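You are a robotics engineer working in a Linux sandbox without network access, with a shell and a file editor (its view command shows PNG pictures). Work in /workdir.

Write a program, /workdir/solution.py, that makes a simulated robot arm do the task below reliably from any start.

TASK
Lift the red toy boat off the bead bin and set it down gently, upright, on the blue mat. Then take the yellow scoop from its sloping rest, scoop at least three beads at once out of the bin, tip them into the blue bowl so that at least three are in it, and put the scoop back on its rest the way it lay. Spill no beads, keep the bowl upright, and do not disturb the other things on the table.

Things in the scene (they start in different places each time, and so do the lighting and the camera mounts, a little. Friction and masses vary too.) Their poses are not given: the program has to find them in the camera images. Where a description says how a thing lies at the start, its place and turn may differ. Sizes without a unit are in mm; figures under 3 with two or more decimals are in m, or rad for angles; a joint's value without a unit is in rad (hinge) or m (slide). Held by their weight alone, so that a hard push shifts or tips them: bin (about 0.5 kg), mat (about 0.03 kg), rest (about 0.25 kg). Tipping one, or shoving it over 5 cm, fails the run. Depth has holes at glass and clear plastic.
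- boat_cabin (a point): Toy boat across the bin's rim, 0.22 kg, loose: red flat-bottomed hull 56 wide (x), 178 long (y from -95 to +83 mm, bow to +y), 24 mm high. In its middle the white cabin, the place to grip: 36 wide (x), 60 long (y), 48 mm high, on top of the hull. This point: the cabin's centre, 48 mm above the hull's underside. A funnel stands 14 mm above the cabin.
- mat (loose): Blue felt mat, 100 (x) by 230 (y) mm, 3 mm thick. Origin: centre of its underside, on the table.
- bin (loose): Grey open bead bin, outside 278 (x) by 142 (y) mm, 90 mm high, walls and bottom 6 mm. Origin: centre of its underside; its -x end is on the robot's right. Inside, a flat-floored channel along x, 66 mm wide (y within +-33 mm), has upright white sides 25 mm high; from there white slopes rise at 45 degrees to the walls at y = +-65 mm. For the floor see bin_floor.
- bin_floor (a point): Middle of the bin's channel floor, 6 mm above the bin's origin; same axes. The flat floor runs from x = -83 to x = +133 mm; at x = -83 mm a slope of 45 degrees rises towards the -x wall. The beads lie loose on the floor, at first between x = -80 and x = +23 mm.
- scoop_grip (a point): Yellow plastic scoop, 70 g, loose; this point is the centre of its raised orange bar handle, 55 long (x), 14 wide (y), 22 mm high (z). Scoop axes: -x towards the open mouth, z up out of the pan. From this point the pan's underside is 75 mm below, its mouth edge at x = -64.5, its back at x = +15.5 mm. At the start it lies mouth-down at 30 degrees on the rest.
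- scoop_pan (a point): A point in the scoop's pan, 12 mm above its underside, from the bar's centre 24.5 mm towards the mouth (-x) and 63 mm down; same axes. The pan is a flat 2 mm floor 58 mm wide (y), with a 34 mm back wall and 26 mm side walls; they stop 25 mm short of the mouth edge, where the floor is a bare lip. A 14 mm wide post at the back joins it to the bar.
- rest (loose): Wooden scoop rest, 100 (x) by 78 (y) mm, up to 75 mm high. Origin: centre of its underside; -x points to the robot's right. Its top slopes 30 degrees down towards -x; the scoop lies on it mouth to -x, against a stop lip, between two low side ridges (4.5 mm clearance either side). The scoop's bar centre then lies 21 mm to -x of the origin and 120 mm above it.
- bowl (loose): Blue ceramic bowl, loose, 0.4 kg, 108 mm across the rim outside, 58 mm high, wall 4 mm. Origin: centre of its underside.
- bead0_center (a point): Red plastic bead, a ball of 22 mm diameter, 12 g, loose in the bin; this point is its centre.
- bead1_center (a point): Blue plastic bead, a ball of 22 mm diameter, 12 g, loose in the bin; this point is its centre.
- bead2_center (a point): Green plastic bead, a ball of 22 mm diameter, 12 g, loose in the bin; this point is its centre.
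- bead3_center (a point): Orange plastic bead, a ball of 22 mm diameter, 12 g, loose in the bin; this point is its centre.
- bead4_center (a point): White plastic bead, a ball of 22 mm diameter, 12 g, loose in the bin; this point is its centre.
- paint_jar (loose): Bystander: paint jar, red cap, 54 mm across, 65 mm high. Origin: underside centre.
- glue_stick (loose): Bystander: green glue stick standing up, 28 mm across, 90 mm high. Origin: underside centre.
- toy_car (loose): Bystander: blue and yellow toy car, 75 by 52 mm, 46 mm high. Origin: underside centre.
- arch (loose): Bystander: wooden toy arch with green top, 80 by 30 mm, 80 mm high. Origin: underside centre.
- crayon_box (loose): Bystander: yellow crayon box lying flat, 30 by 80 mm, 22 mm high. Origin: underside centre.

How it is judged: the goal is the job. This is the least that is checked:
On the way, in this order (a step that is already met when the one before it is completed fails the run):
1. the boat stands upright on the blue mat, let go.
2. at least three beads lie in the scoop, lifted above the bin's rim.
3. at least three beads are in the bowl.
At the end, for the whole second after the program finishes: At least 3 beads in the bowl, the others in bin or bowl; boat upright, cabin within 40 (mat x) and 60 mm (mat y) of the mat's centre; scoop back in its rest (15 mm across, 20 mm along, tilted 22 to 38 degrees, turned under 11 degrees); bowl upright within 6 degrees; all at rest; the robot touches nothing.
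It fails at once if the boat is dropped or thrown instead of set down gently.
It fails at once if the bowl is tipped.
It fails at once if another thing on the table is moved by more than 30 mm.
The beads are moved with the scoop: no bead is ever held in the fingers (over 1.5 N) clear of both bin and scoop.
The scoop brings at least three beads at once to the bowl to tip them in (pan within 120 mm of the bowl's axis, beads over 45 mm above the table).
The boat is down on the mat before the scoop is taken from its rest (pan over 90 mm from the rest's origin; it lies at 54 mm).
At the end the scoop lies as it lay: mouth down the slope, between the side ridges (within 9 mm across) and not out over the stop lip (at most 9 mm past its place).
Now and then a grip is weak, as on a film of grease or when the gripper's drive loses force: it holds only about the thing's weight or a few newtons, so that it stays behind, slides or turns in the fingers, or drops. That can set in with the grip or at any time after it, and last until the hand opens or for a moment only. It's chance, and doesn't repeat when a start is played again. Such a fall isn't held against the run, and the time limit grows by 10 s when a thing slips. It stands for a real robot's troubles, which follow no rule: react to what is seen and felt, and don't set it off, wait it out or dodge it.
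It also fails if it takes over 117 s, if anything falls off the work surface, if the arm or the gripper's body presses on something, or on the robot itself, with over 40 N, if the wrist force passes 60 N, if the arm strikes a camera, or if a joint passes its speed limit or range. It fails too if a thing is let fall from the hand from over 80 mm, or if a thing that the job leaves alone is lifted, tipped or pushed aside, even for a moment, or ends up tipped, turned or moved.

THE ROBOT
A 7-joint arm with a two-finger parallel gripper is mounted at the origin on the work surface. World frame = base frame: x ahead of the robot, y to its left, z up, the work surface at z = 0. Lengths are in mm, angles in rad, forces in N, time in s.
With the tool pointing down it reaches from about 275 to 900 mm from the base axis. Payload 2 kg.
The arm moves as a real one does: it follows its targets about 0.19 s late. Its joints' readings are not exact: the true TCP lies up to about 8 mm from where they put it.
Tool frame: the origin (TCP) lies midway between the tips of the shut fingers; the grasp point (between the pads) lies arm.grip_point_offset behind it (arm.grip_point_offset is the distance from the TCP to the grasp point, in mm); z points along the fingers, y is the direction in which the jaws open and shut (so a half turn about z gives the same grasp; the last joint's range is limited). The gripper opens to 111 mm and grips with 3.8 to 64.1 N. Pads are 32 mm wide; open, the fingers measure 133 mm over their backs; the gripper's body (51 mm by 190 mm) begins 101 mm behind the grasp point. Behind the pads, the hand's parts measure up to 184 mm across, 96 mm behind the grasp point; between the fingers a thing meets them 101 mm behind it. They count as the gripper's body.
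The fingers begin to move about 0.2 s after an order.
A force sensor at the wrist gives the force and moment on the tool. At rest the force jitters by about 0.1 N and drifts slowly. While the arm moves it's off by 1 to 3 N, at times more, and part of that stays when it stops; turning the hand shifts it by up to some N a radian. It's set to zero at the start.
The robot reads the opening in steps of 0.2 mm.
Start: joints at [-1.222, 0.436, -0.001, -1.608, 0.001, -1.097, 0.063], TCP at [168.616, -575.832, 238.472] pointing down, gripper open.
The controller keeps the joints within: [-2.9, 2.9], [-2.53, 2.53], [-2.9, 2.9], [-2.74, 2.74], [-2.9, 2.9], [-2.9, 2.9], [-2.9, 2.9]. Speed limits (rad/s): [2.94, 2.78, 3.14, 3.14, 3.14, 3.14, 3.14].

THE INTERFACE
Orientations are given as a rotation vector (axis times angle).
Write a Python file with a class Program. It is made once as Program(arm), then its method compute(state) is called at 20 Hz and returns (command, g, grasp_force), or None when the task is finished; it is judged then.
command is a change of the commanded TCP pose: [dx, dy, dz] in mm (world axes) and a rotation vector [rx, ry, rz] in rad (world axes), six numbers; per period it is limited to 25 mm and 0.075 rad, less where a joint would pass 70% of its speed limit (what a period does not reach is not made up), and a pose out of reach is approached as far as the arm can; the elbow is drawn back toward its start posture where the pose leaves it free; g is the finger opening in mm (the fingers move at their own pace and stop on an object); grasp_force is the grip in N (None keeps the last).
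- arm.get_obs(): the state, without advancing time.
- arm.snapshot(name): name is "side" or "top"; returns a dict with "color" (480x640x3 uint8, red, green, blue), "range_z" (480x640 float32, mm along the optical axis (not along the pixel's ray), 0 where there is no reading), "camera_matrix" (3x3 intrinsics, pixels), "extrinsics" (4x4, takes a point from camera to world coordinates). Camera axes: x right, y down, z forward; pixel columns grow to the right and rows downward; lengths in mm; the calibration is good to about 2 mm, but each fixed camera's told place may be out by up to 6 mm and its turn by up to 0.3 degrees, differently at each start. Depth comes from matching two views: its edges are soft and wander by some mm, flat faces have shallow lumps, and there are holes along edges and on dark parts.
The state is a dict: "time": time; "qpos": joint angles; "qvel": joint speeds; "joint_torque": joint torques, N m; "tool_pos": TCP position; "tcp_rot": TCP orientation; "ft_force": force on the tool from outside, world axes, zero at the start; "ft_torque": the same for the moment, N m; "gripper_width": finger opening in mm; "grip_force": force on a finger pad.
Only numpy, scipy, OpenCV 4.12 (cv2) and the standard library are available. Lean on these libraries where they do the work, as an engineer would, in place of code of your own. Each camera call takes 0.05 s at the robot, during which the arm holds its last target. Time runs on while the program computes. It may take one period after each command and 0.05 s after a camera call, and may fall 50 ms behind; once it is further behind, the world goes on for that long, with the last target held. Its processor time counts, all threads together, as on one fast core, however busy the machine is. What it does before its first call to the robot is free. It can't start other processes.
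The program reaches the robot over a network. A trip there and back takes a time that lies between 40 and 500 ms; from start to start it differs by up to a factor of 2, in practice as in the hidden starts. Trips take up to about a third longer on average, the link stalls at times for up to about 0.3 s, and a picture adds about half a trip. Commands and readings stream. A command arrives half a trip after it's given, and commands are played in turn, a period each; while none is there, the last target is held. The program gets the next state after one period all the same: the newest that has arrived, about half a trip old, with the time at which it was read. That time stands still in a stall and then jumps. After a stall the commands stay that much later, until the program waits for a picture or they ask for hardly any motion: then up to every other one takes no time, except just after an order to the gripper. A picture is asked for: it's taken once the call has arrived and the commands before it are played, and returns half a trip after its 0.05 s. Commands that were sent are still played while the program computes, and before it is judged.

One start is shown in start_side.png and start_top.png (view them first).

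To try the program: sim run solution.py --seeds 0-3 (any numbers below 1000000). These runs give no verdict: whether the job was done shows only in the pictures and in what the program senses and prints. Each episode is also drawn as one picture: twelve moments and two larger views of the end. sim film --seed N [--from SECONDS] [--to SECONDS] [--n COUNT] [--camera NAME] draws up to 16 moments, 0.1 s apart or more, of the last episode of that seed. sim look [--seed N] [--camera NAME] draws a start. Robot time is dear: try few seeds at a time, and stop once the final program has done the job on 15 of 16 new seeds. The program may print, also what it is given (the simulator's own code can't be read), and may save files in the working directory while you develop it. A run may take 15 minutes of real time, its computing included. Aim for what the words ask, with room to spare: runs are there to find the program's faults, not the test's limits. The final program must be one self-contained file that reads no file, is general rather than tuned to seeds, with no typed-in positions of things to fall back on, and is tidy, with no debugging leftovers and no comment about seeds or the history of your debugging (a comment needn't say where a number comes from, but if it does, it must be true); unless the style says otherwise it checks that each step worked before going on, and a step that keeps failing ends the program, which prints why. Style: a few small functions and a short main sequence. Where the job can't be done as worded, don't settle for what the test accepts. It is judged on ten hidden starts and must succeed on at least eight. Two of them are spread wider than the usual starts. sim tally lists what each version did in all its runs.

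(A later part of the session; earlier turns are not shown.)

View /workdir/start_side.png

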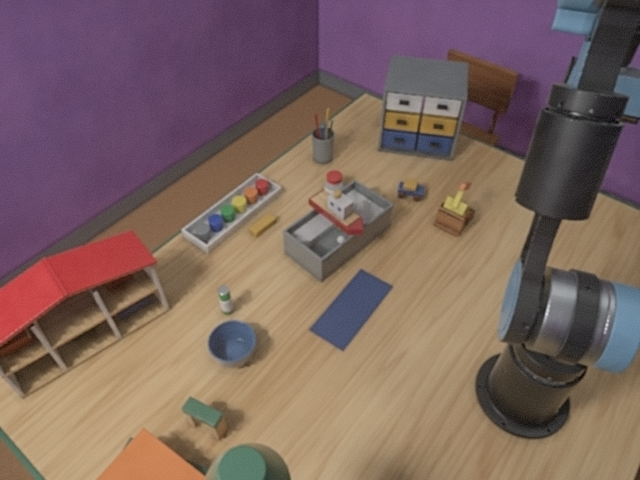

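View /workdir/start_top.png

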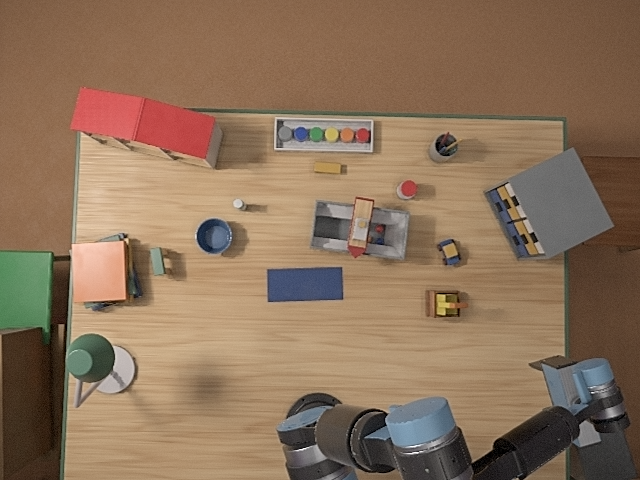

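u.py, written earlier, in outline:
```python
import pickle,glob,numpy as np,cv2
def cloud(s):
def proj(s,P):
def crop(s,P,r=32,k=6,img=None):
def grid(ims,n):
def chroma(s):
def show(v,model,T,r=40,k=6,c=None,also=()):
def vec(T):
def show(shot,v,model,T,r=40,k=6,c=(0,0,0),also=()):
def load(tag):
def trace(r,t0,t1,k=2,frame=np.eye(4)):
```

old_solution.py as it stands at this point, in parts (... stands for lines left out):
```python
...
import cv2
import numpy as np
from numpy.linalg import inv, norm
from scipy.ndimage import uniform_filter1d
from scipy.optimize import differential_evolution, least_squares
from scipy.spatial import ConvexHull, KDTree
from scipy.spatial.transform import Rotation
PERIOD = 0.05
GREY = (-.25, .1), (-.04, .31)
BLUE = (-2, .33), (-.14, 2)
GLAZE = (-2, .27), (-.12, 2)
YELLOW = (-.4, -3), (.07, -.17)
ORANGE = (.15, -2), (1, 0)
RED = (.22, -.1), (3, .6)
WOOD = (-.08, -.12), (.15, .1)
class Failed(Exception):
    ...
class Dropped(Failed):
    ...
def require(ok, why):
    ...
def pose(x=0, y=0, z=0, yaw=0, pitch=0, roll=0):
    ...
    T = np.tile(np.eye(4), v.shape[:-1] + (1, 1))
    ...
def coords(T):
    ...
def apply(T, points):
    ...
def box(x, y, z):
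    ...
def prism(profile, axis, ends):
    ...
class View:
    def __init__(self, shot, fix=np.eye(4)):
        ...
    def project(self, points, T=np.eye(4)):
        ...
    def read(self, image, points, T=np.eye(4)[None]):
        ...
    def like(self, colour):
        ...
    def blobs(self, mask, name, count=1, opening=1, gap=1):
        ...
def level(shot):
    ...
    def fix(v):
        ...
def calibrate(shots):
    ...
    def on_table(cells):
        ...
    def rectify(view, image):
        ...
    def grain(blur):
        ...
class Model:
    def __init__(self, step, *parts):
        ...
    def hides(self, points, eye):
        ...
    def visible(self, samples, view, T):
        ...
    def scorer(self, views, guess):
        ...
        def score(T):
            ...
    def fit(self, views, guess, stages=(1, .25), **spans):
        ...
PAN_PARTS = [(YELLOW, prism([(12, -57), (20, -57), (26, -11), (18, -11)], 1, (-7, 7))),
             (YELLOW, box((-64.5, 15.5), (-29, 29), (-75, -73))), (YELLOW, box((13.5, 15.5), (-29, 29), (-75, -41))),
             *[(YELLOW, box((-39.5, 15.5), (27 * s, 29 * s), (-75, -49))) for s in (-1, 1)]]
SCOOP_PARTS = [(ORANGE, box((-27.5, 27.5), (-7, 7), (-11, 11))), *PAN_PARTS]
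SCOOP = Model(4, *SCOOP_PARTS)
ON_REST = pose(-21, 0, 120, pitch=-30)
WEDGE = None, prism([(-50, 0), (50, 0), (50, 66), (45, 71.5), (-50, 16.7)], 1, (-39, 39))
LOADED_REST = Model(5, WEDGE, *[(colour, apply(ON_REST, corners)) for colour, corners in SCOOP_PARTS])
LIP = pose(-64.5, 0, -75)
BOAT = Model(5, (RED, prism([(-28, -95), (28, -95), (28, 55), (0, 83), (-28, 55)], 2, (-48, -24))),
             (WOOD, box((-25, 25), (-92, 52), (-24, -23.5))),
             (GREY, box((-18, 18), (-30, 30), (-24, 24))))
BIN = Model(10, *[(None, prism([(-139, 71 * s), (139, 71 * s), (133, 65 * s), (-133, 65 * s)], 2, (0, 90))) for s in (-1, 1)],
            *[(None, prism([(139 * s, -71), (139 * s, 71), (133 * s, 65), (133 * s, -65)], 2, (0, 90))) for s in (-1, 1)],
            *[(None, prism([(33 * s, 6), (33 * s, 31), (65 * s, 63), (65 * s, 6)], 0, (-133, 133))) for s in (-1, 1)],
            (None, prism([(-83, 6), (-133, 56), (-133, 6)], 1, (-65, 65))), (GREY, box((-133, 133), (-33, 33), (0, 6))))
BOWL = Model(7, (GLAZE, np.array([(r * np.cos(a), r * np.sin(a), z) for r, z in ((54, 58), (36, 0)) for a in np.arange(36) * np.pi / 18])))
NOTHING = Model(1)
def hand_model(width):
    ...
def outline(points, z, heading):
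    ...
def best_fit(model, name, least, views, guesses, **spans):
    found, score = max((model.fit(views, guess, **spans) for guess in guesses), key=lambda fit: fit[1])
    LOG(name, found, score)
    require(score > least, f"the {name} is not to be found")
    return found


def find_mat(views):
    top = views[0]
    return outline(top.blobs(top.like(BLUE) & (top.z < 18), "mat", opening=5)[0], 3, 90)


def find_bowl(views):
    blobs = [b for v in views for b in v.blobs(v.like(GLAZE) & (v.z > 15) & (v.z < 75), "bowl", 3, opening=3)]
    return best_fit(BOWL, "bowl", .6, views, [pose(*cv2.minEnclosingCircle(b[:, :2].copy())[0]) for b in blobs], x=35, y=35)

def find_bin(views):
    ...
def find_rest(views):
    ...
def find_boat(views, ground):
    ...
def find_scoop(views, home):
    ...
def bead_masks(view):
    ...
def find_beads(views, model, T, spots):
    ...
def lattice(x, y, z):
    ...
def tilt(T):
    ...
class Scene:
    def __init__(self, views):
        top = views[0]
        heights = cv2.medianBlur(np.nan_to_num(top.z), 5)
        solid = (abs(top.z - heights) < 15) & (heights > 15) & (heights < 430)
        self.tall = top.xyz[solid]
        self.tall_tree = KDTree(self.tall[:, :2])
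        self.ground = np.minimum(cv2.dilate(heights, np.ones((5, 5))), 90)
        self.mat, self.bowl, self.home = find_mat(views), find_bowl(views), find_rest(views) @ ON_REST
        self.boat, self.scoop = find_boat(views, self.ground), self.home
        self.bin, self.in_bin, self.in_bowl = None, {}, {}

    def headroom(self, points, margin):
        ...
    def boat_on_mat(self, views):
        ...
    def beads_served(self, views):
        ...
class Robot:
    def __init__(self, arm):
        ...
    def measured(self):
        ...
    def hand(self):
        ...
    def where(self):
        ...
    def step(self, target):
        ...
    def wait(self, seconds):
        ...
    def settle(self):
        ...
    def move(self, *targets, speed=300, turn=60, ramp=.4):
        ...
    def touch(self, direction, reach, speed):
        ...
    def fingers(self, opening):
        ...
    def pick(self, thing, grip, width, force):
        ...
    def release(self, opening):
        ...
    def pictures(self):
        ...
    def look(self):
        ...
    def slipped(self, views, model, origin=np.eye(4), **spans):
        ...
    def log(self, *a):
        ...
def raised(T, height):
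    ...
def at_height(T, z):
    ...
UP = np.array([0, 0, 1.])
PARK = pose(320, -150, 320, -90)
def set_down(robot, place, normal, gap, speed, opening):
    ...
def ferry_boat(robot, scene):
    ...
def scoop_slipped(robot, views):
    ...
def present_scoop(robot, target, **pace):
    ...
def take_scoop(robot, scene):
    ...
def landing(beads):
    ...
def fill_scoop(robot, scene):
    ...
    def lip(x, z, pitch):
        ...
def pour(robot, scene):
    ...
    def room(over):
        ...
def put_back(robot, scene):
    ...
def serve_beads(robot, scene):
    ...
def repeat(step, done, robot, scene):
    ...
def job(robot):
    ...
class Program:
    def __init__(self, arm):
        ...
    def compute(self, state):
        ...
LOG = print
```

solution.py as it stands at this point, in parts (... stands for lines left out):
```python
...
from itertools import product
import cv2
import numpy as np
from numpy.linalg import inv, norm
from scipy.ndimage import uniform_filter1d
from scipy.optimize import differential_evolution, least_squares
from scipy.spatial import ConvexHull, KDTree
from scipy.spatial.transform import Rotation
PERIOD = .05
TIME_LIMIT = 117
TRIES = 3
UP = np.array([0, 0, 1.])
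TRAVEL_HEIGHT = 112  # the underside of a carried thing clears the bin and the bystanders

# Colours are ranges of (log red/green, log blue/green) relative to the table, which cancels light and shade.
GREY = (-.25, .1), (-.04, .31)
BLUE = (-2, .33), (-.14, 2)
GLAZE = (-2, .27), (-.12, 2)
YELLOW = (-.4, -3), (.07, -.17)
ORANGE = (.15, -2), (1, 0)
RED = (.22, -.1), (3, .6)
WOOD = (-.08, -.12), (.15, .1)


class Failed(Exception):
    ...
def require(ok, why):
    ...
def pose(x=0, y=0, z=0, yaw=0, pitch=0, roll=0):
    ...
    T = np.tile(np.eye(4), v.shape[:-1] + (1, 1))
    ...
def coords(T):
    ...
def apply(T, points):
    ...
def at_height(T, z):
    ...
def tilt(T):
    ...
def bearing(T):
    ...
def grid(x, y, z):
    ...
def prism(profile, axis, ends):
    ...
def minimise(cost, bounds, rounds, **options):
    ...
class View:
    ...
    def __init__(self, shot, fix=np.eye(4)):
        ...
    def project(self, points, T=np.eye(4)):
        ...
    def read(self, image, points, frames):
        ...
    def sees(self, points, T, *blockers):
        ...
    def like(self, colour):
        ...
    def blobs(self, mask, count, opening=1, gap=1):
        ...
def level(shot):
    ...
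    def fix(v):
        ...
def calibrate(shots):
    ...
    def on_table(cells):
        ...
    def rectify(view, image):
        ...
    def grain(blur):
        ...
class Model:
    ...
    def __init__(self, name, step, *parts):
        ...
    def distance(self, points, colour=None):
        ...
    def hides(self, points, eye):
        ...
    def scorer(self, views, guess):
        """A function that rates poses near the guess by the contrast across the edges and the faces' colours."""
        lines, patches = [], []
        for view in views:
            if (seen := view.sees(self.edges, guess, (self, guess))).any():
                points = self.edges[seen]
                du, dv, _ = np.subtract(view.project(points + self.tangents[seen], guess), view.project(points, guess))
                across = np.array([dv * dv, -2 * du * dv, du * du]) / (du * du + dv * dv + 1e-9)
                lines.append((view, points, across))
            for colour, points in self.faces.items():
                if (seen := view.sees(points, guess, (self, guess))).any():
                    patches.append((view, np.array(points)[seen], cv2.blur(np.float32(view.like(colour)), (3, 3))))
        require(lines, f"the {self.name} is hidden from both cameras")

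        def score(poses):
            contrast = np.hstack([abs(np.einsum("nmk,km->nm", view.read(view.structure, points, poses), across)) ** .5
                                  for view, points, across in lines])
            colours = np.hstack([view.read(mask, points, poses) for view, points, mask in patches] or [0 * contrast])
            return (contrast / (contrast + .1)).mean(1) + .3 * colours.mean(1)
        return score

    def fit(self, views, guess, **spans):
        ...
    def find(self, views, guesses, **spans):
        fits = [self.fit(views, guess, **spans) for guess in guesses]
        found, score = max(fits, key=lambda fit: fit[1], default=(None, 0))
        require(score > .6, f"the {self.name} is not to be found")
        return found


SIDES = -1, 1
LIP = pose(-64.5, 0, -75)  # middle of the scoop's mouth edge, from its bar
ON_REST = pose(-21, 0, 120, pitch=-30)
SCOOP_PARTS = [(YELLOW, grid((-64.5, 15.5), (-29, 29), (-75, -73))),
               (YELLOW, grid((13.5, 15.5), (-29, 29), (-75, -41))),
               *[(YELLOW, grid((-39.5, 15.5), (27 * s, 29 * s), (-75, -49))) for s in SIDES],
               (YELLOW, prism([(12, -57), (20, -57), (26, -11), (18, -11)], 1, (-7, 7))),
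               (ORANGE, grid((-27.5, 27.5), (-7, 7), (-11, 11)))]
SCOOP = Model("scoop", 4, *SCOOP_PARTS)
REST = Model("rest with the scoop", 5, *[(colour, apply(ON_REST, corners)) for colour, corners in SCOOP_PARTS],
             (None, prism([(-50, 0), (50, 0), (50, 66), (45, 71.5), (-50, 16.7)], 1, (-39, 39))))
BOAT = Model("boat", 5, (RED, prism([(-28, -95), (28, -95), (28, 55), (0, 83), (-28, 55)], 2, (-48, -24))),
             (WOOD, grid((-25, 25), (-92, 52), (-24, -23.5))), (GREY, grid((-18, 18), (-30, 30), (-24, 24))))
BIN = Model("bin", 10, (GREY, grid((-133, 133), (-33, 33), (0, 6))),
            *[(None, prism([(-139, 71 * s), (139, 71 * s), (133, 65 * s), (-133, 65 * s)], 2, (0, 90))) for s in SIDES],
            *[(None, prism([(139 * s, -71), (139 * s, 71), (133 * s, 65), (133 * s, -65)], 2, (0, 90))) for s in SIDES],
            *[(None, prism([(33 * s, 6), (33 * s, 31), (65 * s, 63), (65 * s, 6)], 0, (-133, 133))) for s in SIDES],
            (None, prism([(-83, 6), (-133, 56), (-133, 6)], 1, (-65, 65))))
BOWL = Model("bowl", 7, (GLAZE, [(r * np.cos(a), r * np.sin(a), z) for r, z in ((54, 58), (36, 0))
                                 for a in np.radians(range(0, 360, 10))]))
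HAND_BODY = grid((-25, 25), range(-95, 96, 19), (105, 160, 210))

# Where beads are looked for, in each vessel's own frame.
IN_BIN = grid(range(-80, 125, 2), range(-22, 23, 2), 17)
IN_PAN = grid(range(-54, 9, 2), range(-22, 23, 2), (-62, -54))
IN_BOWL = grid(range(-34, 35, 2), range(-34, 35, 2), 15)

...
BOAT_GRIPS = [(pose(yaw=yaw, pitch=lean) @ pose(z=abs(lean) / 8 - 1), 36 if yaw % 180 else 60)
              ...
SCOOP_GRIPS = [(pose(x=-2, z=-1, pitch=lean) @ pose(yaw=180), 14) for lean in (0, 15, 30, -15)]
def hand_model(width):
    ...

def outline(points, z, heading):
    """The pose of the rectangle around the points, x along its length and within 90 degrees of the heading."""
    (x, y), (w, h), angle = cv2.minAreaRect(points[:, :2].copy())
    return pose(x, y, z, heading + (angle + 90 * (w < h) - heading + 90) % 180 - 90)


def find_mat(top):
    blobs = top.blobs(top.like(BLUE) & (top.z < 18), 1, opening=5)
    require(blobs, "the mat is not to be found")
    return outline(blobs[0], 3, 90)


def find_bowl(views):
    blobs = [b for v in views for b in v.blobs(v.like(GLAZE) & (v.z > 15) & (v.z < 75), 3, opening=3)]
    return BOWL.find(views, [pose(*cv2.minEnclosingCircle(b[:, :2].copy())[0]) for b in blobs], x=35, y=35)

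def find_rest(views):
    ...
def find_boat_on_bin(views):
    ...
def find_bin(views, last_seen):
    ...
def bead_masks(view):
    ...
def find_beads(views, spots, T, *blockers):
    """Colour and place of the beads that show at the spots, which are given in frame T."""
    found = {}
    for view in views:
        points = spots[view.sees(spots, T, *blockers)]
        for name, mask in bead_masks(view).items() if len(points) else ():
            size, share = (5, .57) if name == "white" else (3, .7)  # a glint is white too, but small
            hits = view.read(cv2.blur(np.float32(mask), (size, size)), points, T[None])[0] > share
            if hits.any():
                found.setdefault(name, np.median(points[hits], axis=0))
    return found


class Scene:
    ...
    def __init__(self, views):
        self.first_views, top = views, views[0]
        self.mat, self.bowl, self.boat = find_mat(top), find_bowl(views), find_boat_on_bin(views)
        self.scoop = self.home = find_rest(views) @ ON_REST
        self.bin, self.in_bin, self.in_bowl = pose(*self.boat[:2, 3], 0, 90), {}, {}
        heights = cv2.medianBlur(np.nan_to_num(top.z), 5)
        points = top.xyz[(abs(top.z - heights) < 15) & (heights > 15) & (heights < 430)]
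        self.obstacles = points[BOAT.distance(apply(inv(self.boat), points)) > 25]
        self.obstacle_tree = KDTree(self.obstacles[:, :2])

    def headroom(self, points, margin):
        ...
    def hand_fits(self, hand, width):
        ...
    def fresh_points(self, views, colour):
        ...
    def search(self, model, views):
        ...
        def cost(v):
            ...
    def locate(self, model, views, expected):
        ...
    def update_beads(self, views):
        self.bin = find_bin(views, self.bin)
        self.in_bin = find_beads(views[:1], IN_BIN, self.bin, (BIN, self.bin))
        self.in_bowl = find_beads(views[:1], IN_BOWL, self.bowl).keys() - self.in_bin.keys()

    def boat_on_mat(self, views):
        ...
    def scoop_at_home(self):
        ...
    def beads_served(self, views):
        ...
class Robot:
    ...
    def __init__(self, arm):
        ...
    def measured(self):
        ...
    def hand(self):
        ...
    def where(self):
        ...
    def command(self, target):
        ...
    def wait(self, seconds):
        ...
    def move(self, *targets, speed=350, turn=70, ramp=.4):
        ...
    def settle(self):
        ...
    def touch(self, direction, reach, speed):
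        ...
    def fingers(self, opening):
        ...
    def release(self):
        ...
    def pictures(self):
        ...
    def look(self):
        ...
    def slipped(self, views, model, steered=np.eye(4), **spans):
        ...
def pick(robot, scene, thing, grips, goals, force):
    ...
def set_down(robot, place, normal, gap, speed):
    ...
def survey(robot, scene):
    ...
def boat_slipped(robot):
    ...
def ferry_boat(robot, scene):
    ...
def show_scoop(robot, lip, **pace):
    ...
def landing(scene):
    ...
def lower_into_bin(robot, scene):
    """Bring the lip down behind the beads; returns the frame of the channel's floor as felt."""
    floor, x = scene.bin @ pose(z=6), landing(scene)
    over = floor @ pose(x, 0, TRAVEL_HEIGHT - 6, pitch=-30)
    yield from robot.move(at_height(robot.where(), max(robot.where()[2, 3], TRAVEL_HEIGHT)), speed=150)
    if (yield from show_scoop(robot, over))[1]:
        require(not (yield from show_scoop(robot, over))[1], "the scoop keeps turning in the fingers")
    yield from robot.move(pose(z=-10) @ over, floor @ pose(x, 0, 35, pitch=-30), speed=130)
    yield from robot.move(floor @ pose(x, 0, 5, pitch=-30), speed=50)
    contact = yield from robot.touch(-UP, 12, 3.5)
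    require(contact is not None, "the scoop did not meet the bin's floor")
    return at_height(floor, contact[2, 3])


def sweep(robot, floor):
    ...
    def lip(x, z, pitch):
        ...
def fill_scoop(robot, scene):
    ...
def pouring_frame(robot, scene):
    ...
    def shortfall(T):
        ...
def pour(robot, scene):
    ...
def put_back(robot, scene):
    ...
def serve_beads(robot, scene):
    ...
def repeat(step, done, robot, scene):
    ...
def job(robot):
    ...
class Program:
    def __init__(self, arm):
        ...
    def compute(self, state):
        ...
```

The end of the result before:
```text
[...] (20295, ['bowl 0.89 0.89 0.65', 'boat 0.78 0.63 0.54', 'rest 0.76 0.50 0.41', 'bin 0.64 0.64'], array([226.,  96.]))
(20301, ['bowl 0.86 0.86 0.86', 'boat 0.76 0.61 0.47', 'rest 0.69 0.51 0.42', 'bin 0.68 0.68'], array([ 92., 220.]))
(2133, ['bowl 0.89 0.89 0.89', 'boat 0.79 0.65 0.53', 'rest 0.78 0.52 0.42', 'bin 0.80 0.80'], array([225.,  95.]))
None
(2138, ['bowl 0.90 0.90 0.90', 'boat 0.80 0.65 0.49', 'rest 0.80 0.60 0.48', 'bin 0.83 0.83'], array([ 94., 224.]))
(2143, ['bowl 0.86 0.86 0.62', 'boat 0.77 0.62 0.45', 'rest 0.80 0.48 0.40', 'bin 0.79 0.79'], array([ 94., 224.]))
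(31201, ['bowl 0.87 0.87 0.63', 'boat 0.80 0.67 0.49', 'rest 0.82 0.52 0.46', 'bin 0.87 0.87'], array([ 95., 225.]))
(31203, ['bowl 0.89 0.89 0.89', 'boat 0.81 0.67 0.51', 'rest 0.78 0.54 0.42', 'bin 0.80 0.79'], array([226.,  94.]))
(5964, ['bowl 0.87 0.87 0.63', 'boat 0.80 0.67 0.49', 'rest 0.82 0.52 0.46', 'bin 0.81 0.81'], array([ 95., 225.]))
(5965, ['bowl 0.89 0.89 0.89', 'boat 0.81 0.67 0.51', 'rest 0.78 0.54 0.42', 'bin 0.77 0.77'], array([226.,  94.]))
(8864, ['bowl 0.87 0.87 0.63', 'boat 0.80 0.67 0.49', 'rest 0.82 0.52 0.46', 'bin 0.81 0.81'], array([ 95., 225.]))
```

```bash
cd /workdir && cat > b8.py <<'E'
from u import *
import solution as S
r=load(11715);sh,V=r['looks'][0];v=V[0]
im=sh[0]['color'][...,::-1].copy();m=v.like(S.BLUE)
o=im.copy();o[m&(v.z<18)]=(0,255,0);o[m&~(v.z<18)]=(0,0,255)
z=cv2.applyColorMap(np.uint8(np.clip(np.nan_to_num(v.z)*5+128,0,255)),cv2.COLORMAP_JET)
c=lambda a:cv2.resize(a[170:330,190:390],None,fx=3.84,fy=3.84,interpolation=0)
sh2,V2=r['looks'][-1]
T,sc=S.BIN.fit(V2,S.pose(618.72,140.1,0,92.92),x=30,y=20,z=3,yaw=10);print(S.coords(T),sc)
for t in (11715,11718,20295,31201):
    q=load(t);print(t,[S.coords(f) for f in q['fixes']],[S.coords(s['extrinsics'])[:3] for s in q['looks'][0][0]])
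cv2.imwrite('v.png',np.vstack([np.hstack([c(o),c(z)]),np.hstack([show(s,v,S.BIN,T,96,4,(0,0,45)) for s,v in zip(sh2,V2)])]))
E
python b8.py
```

View /workdir/v.png

```text
[618.62 139.56   2.87  92.96   0.     0.  ] 0.5898910164833069
11715 [array([-6.35,  4.74, -5.54,  0.  ,  0.21,  0.16]), array([ 0.36, -6.84, -6.26,  0.29, -0.14, -0.03])] [array([ 431.89,   13.23, 1749.4 ]), array([  55.39,  680.59, 1053.89])]
11718 [array([ -1.13,  -1.92, -12.33,   0.  ,   0.04,  -0.06]), array([ 5.46, -5.82, -4.71,  0.03, -0.54, -0.05])] [array([ 448.12,   -4.98, 1723.1 ]), array([  42.31,  679.2 , 1065.49])]
20295 [array([-1.72,  1.55,  0.57, -0.  ,  0.06,  0.05]), array([ 1.01,  3.34,  2.79, -0.54, -0.14, -0.1 ])] [array([ 443.93,    8.06, 1754.49]), array([  24.26,  676.76, 1077.6 ])]
31201 [array([-1.14, -9.12,  1.11,  0.  ,  0.04, -0.3 ]), array([-3.86,  3.07,  0.18,  0.09, -0.27, -0.02])] [array([ 421.18,    4.62, 1741.55]), array([  39.65,  694.94, 1062.27])]
```

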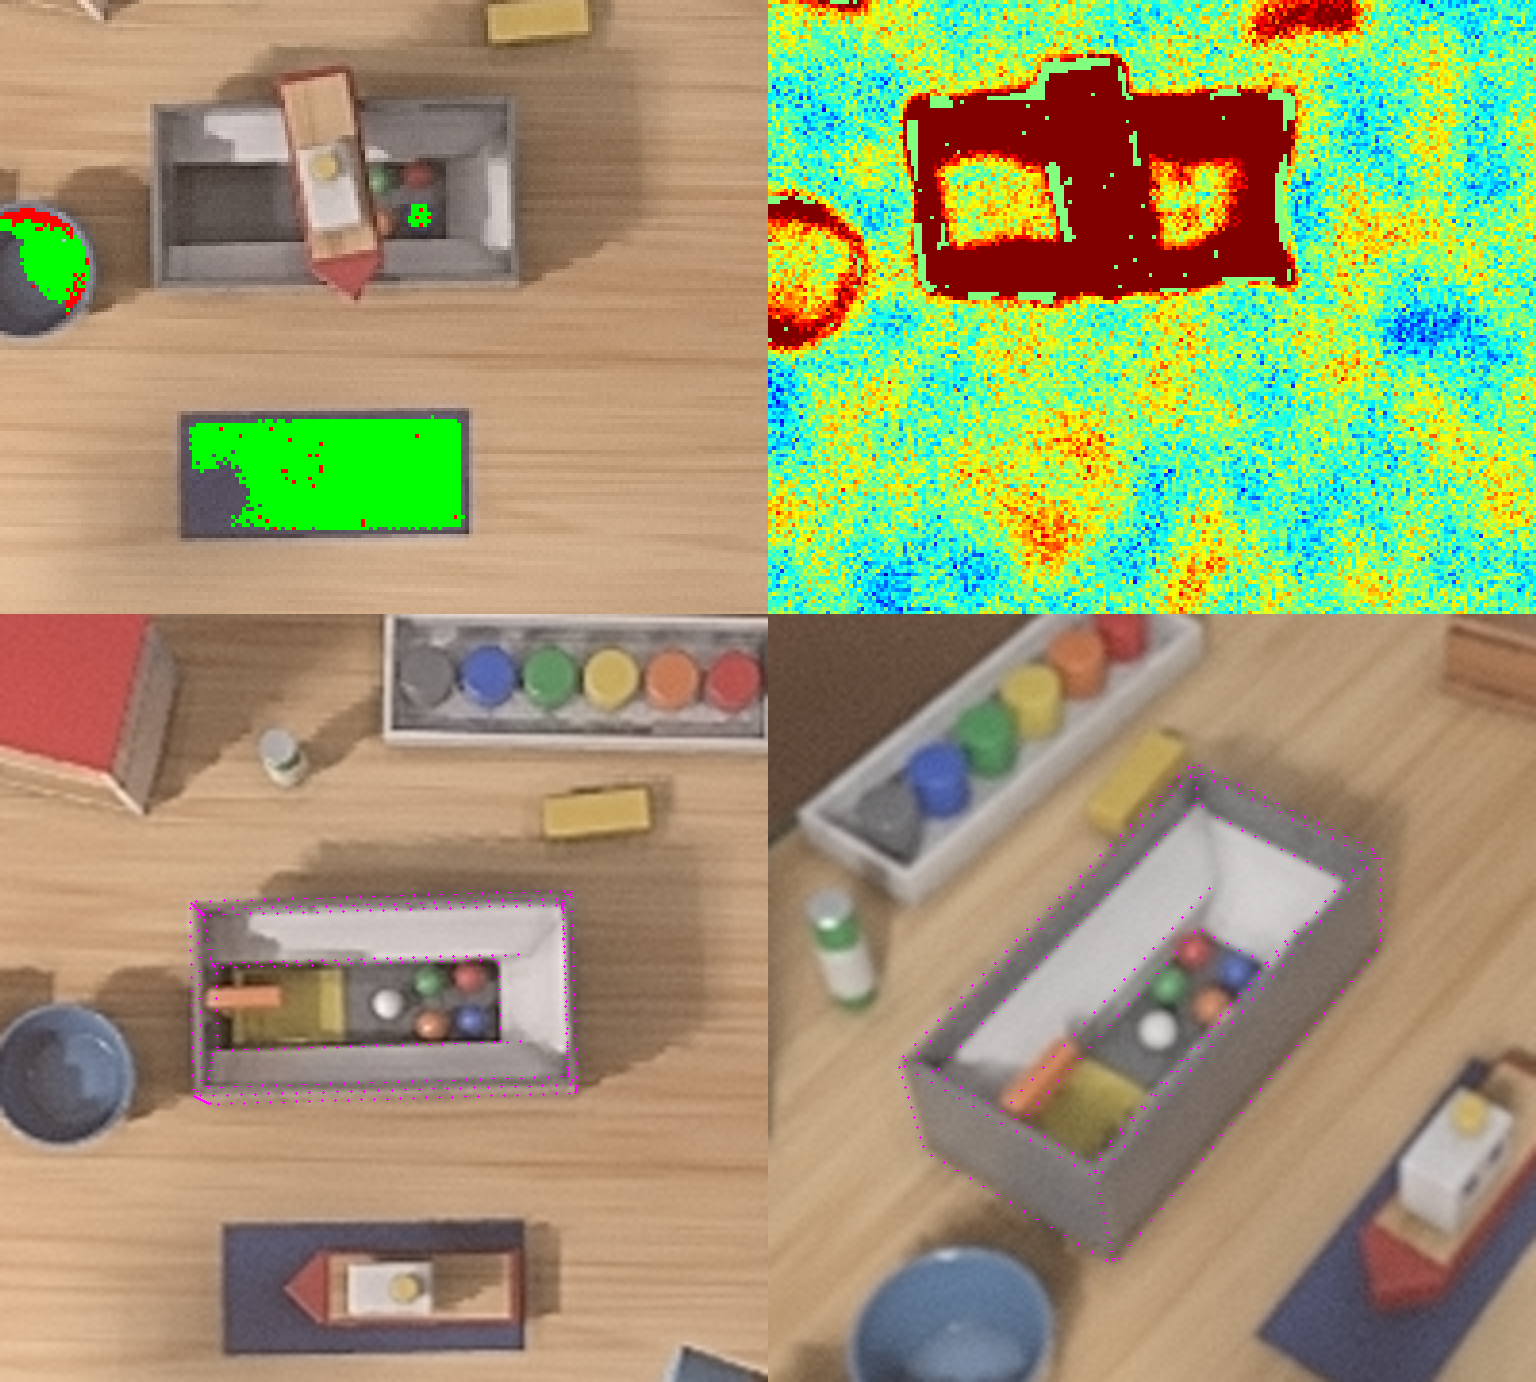

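```bash
cd /workdir && python - <<'E'
s=open('solution.py').read()
s=s.replace('BLUE = (-2, .33), (-.14, 2)\nGLAZE = (-2, .27), (-.12, 2)','BLUE = (-2, .27), (-.12, 2)')
s=s.replace('GLAZE','BLUE')
s=s.replace('''def find_mat(top):
    blobs = top.blobs(top.like(BLUE) & (top.z < 18), 1, opening=5)
    require(blobs, "the mat is not to be found")
    return outline(blobs[0], 3, 90)
''','''def find_mat(views):
    blobs = [b for v in views for b in v.blobs(v.like(BLUE) & (v.z < 18), 1, opening=5)]
    return MAT.find(views, [outline(b, 3, 90) for b in blobs], x=50, y=20, yaw=10)
''').replace('find_mat(top), find_bowl','find_mat(views), find_bowl')
s=s.replace('HAND_BODY = grid','MAT = Model("mat", 10, (BLUE, grid((-115, 115), (-50, 50), (-3, 0))))\nHAND_BODY = grid')
s=s.replace('require(score > .6, f"the {self.name} is not','require(score > .5, f"the {self.name} is not')
s=s.replace('floor, x = scene.bin @ pose(z=6), landing(scene)','floor, x = at_height(scene.bin, 6), landing(scene)').replace('robot.touch(-UP, 12, 3.5)','robot.touch(-UP, 15, 3.5)')
s=s.replace('''        self.in_bin = find_beads(views[:1], IN_BIN, self.bin, (BIN, self.bin))
''','''        for view in views:
            view.blockers.append((BIN, self.bin))
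        self.in_bin = find_beads(views[:1], IN_BIN, self.bin)
''')
open('solution.py','w').write(s)
E
cat > b9.py <<'E'
from u import *
import u,solution as S,time
from multiprocessing import Pool
from itertools import product
cv2.setNumThreads(1)
def go(a):
    t,k=a;r=load(t);sh,V=r['looks'][k];sc=S.Scene(r['looks'][0][1]);sc.update_beads(V);m=S.SCOOP
    t0=time.process_time();T=sc.locate(m,V,sc.home);t0=time.process_time()-t0
    ch=next(((S.coords(T@g).round(),w) for (g,w) in S.SCOOP_GRIPS if all(sc.hand_fits(X@g,w) for X in (T,sc.home))),None)
    print(t,k,S.coords(T),'in bin',S.coords(np.linalg.inv(sc.bin)@T),m.scorer(V,T)(T[None]),round(t0,2),ch,'\n',np.array([S.coords(x) for x in sc.search(m,V)]),S.coords(sc.mat),flush=True)
    return [show(s,v,m,T,38,5,(-15,0,-40)) for s,v in zip(sh,V)]
cv2.imwrite('v.png',u.grid(sum(Pool(4).map(go,[(11715,-1),(11711,7),(11710,-1),(11710,-2),(11710,-3),(20290,-1),(20295,-1),(20293,-1)]),[]),4))
E
OMP_NUM_THREADS=1 python b9.py
```

View /workdir/v.png

```text
11715 -1 [612.8  242.32  81.93  95.63   1.33   3.87] in bin [102.77   0.57  79.39   2.61   1.33   3.87] [0.68] 1.09 (array([613., 240.,  81., -84.,  -1.,  -4.]), 14) 
 [[ 609.95  247.75   91.34   91.65    0.98    1.21]
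 [ 609.49  236.08   91.11   84.88    1.01   -1.2 ]
 [ 638.04  210.21  -51.65  -47.32   -4.08 -172.51]] [403.85 146.92   3.    92.1    0.     0.  ]
11710 -2 [ 439.38 -300.56   80.04   92.88  -54.01   -9.51] in bin [-204.52  160.54   80.34    4.37  -54.01   -9.51] [0.82] 1.16 (array([ 440., -301.,   78.,  -87.,   54.,   10.]), 14) 
 [[ 434.96 -292.26   87.84   99.52  -42.67  -21.13]
 [ 448.59 -299.43   82.65   75.92  -62.57    4.96]
 [ 433.95 -305.98   74.31   34.21  -72.3    33.96]] [429.08  -4.68   3.    88.83   0.     0.  ]
11710 -1 [ 439.01 -305.53   69.84   91.7   -72.59   -9.45] in bin [-209.74  160.39   69.63    3.21  -72.59   -9.45] [0.81] 1.15 (array([ 439., -305.,   68.,  -93.,   58.,    5.]), 14) 
 [[ 443.62 -312.41   49.62  -38.59  -75.22  123.38]
 [ 427.16 -310.59   44.74  150.93   61.59  -98.33]
 [ 434.69 -310.79   54.41 -162.52  -89.02 -120.77]] [429.08  -4.68   3.    88.83   0.     0.  ]
11711 7 [583.36  10.95  84.1   92.73   1.15   0.28] in bin [105.52   2.33  81.25  -1.35   1.15   0.28] [0.76] 1.51 (array([583.,   9.,  83., -87.,  -1.,  -0.]), 14) 
 [[591.85  -8.14  90.68 -89.11 -10.38 -10.19]
 [590.38  15.55  86.25  85.35   9.37   6.94]
 [582.16  24.39 -40.12 103.95 -17.18 176.27]] [430.25   8.13   3.    92.31   0.     0.  ]
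20293 -1 [544.29 283.07 120.65  98.95 -32.47   0.05] in bin [199.65  81.06 119.41   8.14 -32.47   0.05] [0.85] 0.16 (array([544., 282., 119., -81.,  32.,  -0.]), 14) 
 [[ 783.62   52.54   87.46 -100.02   -4.5   -13.48]
 [ 790.85   65.75   85.56  -40.88    8.79  -15.79]
 [ 817.1    72.44   -0.66  -49.74  -84.43 -136.89]] [462.84  39.19   3.    87.27   0.     0.  ]
11710 -3 [ 433.37 -303.45   61.54   79.61  -77.28   -3.33] in bin [-207.58  166.26   59.76   -8.98  -77.28   -3.33] [0.75] 1.63 (array([ 434., -303.,   59., -103.,   47.,    1.]), 14) 
 [[ 436.31 -311.41   39.86  148.34   58.41 -109.9 ]
 [ 435.39 -311.42   52.92 -168.65  -78.39 -108.67]
 [ 434.54 -312.38   43.15 -111.2   -74.76 -169.03]] [429.08  -4.68   3.    88.83   0.     0.  ]
20290 -1 [ 621.49 -202.88   24.39    0.74   83.65  -84.25] in bin [-162.34   14.82   22.18  -91.58   83.65  -84.25] [0.81] 1.86 None 
 [[ 622.65 -198.83   25.37  179.3    87.58   95.95]
 [ 612.7  -339.72   46.63  -10.87  -19.48   89.67]
 [ 611.56 -343.3    36.77  -34.81  -57.62  114.91]] [404.17 121.34   3.    84.5    0.     0.  ]
20295 -1 [673.2   33.46  86.4   78.34  -6.81  44.51] in bin [104.31 -38.56  82.82  -4.84  -6.81  44.51] [0.78] 1.72 None 
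 [[673.79  26.2   87.01  79.62  -5.73  48.52]
 [673.15  25.33  87.39  75.88  -3.87  48.76]
 [672.25  16.98  87.83 -97.93   3.5  -46.8 ]] [438.42 -80.81   3.    87.99   0.     0.  ]
```

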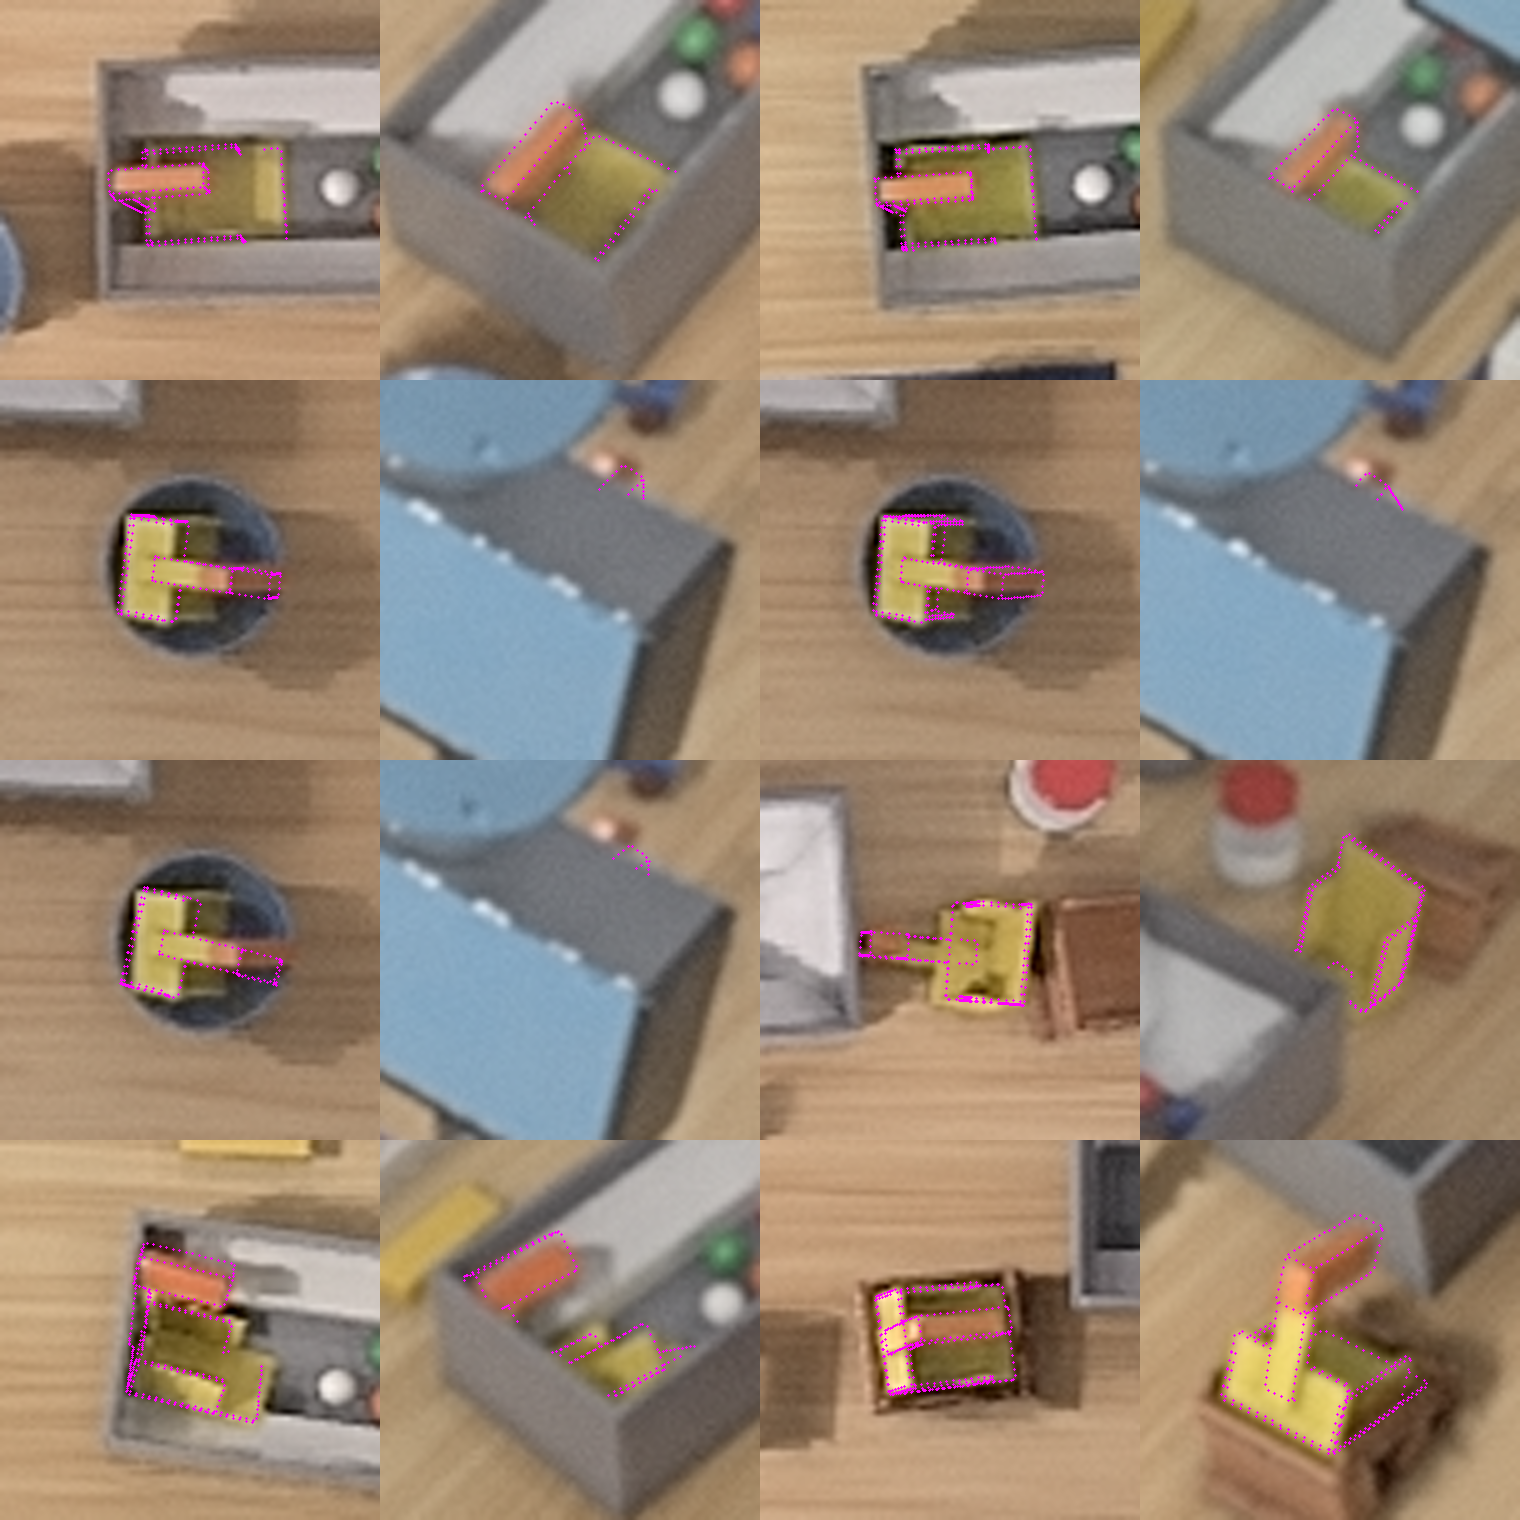

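```bash
cd /workdir && python - <<'E'
from u import *
for tag,t in ((31201,31.8),(31203,33.1),(2138,49.2),(2143,49.3),(2133,53.4),(11710,36.6),(11718,34.8),(11715,42.2),(11711,57.3)):
    L=pickle.load(open(f'data/r{tag}.pkl','rb'))['log'];L=[l for l in L if t-.5<l['time']<t+1.2][::2]
    z0=L[0]['tool_pos'][2]
    print(tag,'cmd',np.array([l['where'][2,3]-L[0]['where'][2,3] for l in L]).round(1));print('      z  ',np.array([l['tool_pos'][2]-z0 for l in L]).round(1));print('      F  ',np.array([l['ft_force'][2] for l in L]).round(1))
E
```

```text
31201 cmd [ 0.  -0.3 -0.7 -1.  -1.4 -1.3  0.2  1.7  1.9  1.9  1.9  1.9  1.9  1.9  1.9  1.9  1.9]
      z   [ 0.  -0.3 -0.7 -1.  -1.4 -1.7 -1.8 -1.9 -1.9 -1.9 -1.9 -1.6 -1.1 -0.6 -0.1  0.9  1.5]
      F   [-1.2 -0.4 -0.9 -0.7 -0.6  0.6  3.2  7.3  9.   9.1  6.6 -0.4 -0.8 -1.2 -0.8 -0.5  0.1]
31203 cmd [ 0.  -0.4 -0.7 -1.  -1.4 -0.6  1.1  2.5  2.8  2.8  2.8  2.8  2.8  2.8  2.8  2.8  2.8]
      z   [ 0.  -0.4 -0.7 -1.1 -1.3 -1.5 -1.6 -1.7 -1.7 -1.8 -1.8 -1.8 -1.5 -1.1 -0.5 -0.   0.1]
      F   [ 0.2  0.1  0.2  0.   1.2  4.4  6.4  8.6 11.1 12.2 12.4 10.6  2.2  0.5  0.5  0.3 -0.6]
2138 cmd [ 0.  -0.3 -0.7 -1.  -1.4 -1.3  0.   1.6  2.4  2.4  2.4  2.4  2.4  2.4  2.4  2.4  2.4]
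      z   [ 0.  -0.4 -0.7 -1.  -1.5 -1.8 -1.9 -2.  -2.  -2.1 -2.1 -2.1 -1.8 -1.7 -1.2 -0.4 -0.1]
      F   [-1.  -0.6 -0.7 -0.7 -0.8  1.4  4.2  8.2 11.8 13.8 14.5 10.8  2.8 -0.3 -0.7 -1.4 -1. ]
2143 cmd [ 0.  -0.3 -0.7 -1.  -1.4 -1.2  0.4  2.   2.3  2.3  2.3  2.3  2.3  2.3  2.3  2.3  2.3]
      z   [ 0.  -0.3 -0.6 -1.  -1.3 -1.6 -1.7 -1.8 -1.9 -1.9 -1.9 -1.8 -1.5 -1.1 -0.5 -0.1  0.3]
      F   [-0.7 -0.5 -0.6 -0.4 -0.8  1.3  4.3  7.8 10.9 12.8 12.4  8.  -1.  -1.1 -0.9 -0.4 -1.2]
2133 cmd [ 0.  -0.3 -0.7 -1.  -1.4 -1.3  0.1  1.7  2.6  2.6  2.6  2.6  2.6  2.6  2.6  2.6  2.6]
      z   [ 0.  -0.3 -0.4 -0.5 -0.8 -1.4 -1.5 -1.6 -1.6 -1.7 -1.7 -1.7 -1.5 -1.3 -1.1 -0.5  0.1]
      F   [-0.6 -0.8 -0.8 -0.6 -0.7  2.4  5.7  8.  10.1 12.6 12.9 13.   4.2  0.8 -0.7 -0.6 -1.6]
11710 cmd [ 0.  -0.4 -0.7 -1.  -1.4 -1.8 -0.8  1.1  2.7  3.   3.   3.   3.   3.   3.   3.   3.   3. ]
      z   [ 0.  -0.4 -0.7 -1.1 -1.4 -1.7 -1.8 -1.9 -2.  -2.1 -2.1 -2.1 -2.1 -1.9 -1.3 -0.8 -0.1  0.4]
      F   [-0.6 -0.7 -0.6 -0.4 -0.5  0.8  1.6  4.6  7.9 10.6 12.  12.9 11.9  1.8 -0.9 -0.4 -0.5 -0.8]
11718 cmd [ 0.  -0.3 -0.7 -1.  -1.4 -1.3  0.1  1.7  2.5  2.5  2.5  2.5  2.5  2.5  2.5  2.5  2.5  2.5]
      z   [ 0.  -0.3 -0.8 -1.1 -1.4 -1.7 -1.8 -2.  -2.2 -2.4 -2.4 -2.1 -1.4  0.2  0.6  1.8  2.1  1.8]
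      F   [-0.9 -1.1 -1.  -1.  -1.   0.6  1.9  3.5  3.8  4.   3.8 -1.6 -1.2 -1.4 -1.7 -1.1 -1.7 -1.8]
11715 cmd [0.  0.  0.  0.  0.  0.9 2.5 2.8 2.8 2.8 2.8 2.8 2.8 2.8 2.8 2.8 2.8]
      z   [ 0.  -0.4 -0.7 -1.  -1.4 -1.4 -1.4 -1.4 -1.4 -1.4 -1.4 -1.1 -0.1  0.6  1.   1.2  1.3]
      F   [-0.7 -0.4 -0.5 -0.3  0.3  0.9  0.7  0.7  0.7  1.   0.9 -0.1  0.2 -0.2 -0.1 -0.4  0.2]
11711 cmd [ 0.  -0.4 -0.7 -1.1 -1.4 -1.3  0.3  2.1  3.1  3.1  3.1  3.1  3.1  3.1  3.1  3.1  3.1]
      z   [ 0.  -0.2 -0.4 -0.7 -1.  -1.6 -1.9 -2.  -2.2 -2.2 -2.2 -2.  -1.1 -0.3  0.3  0.7  1.4]
      F   [-0.4 -0.3 -0.3 -0.3 -0.4  1.2  4.4  7.2  9.4  9.8 10.3  3.4 -1.  -1.2 -0.5 -0.8  0.5]
```

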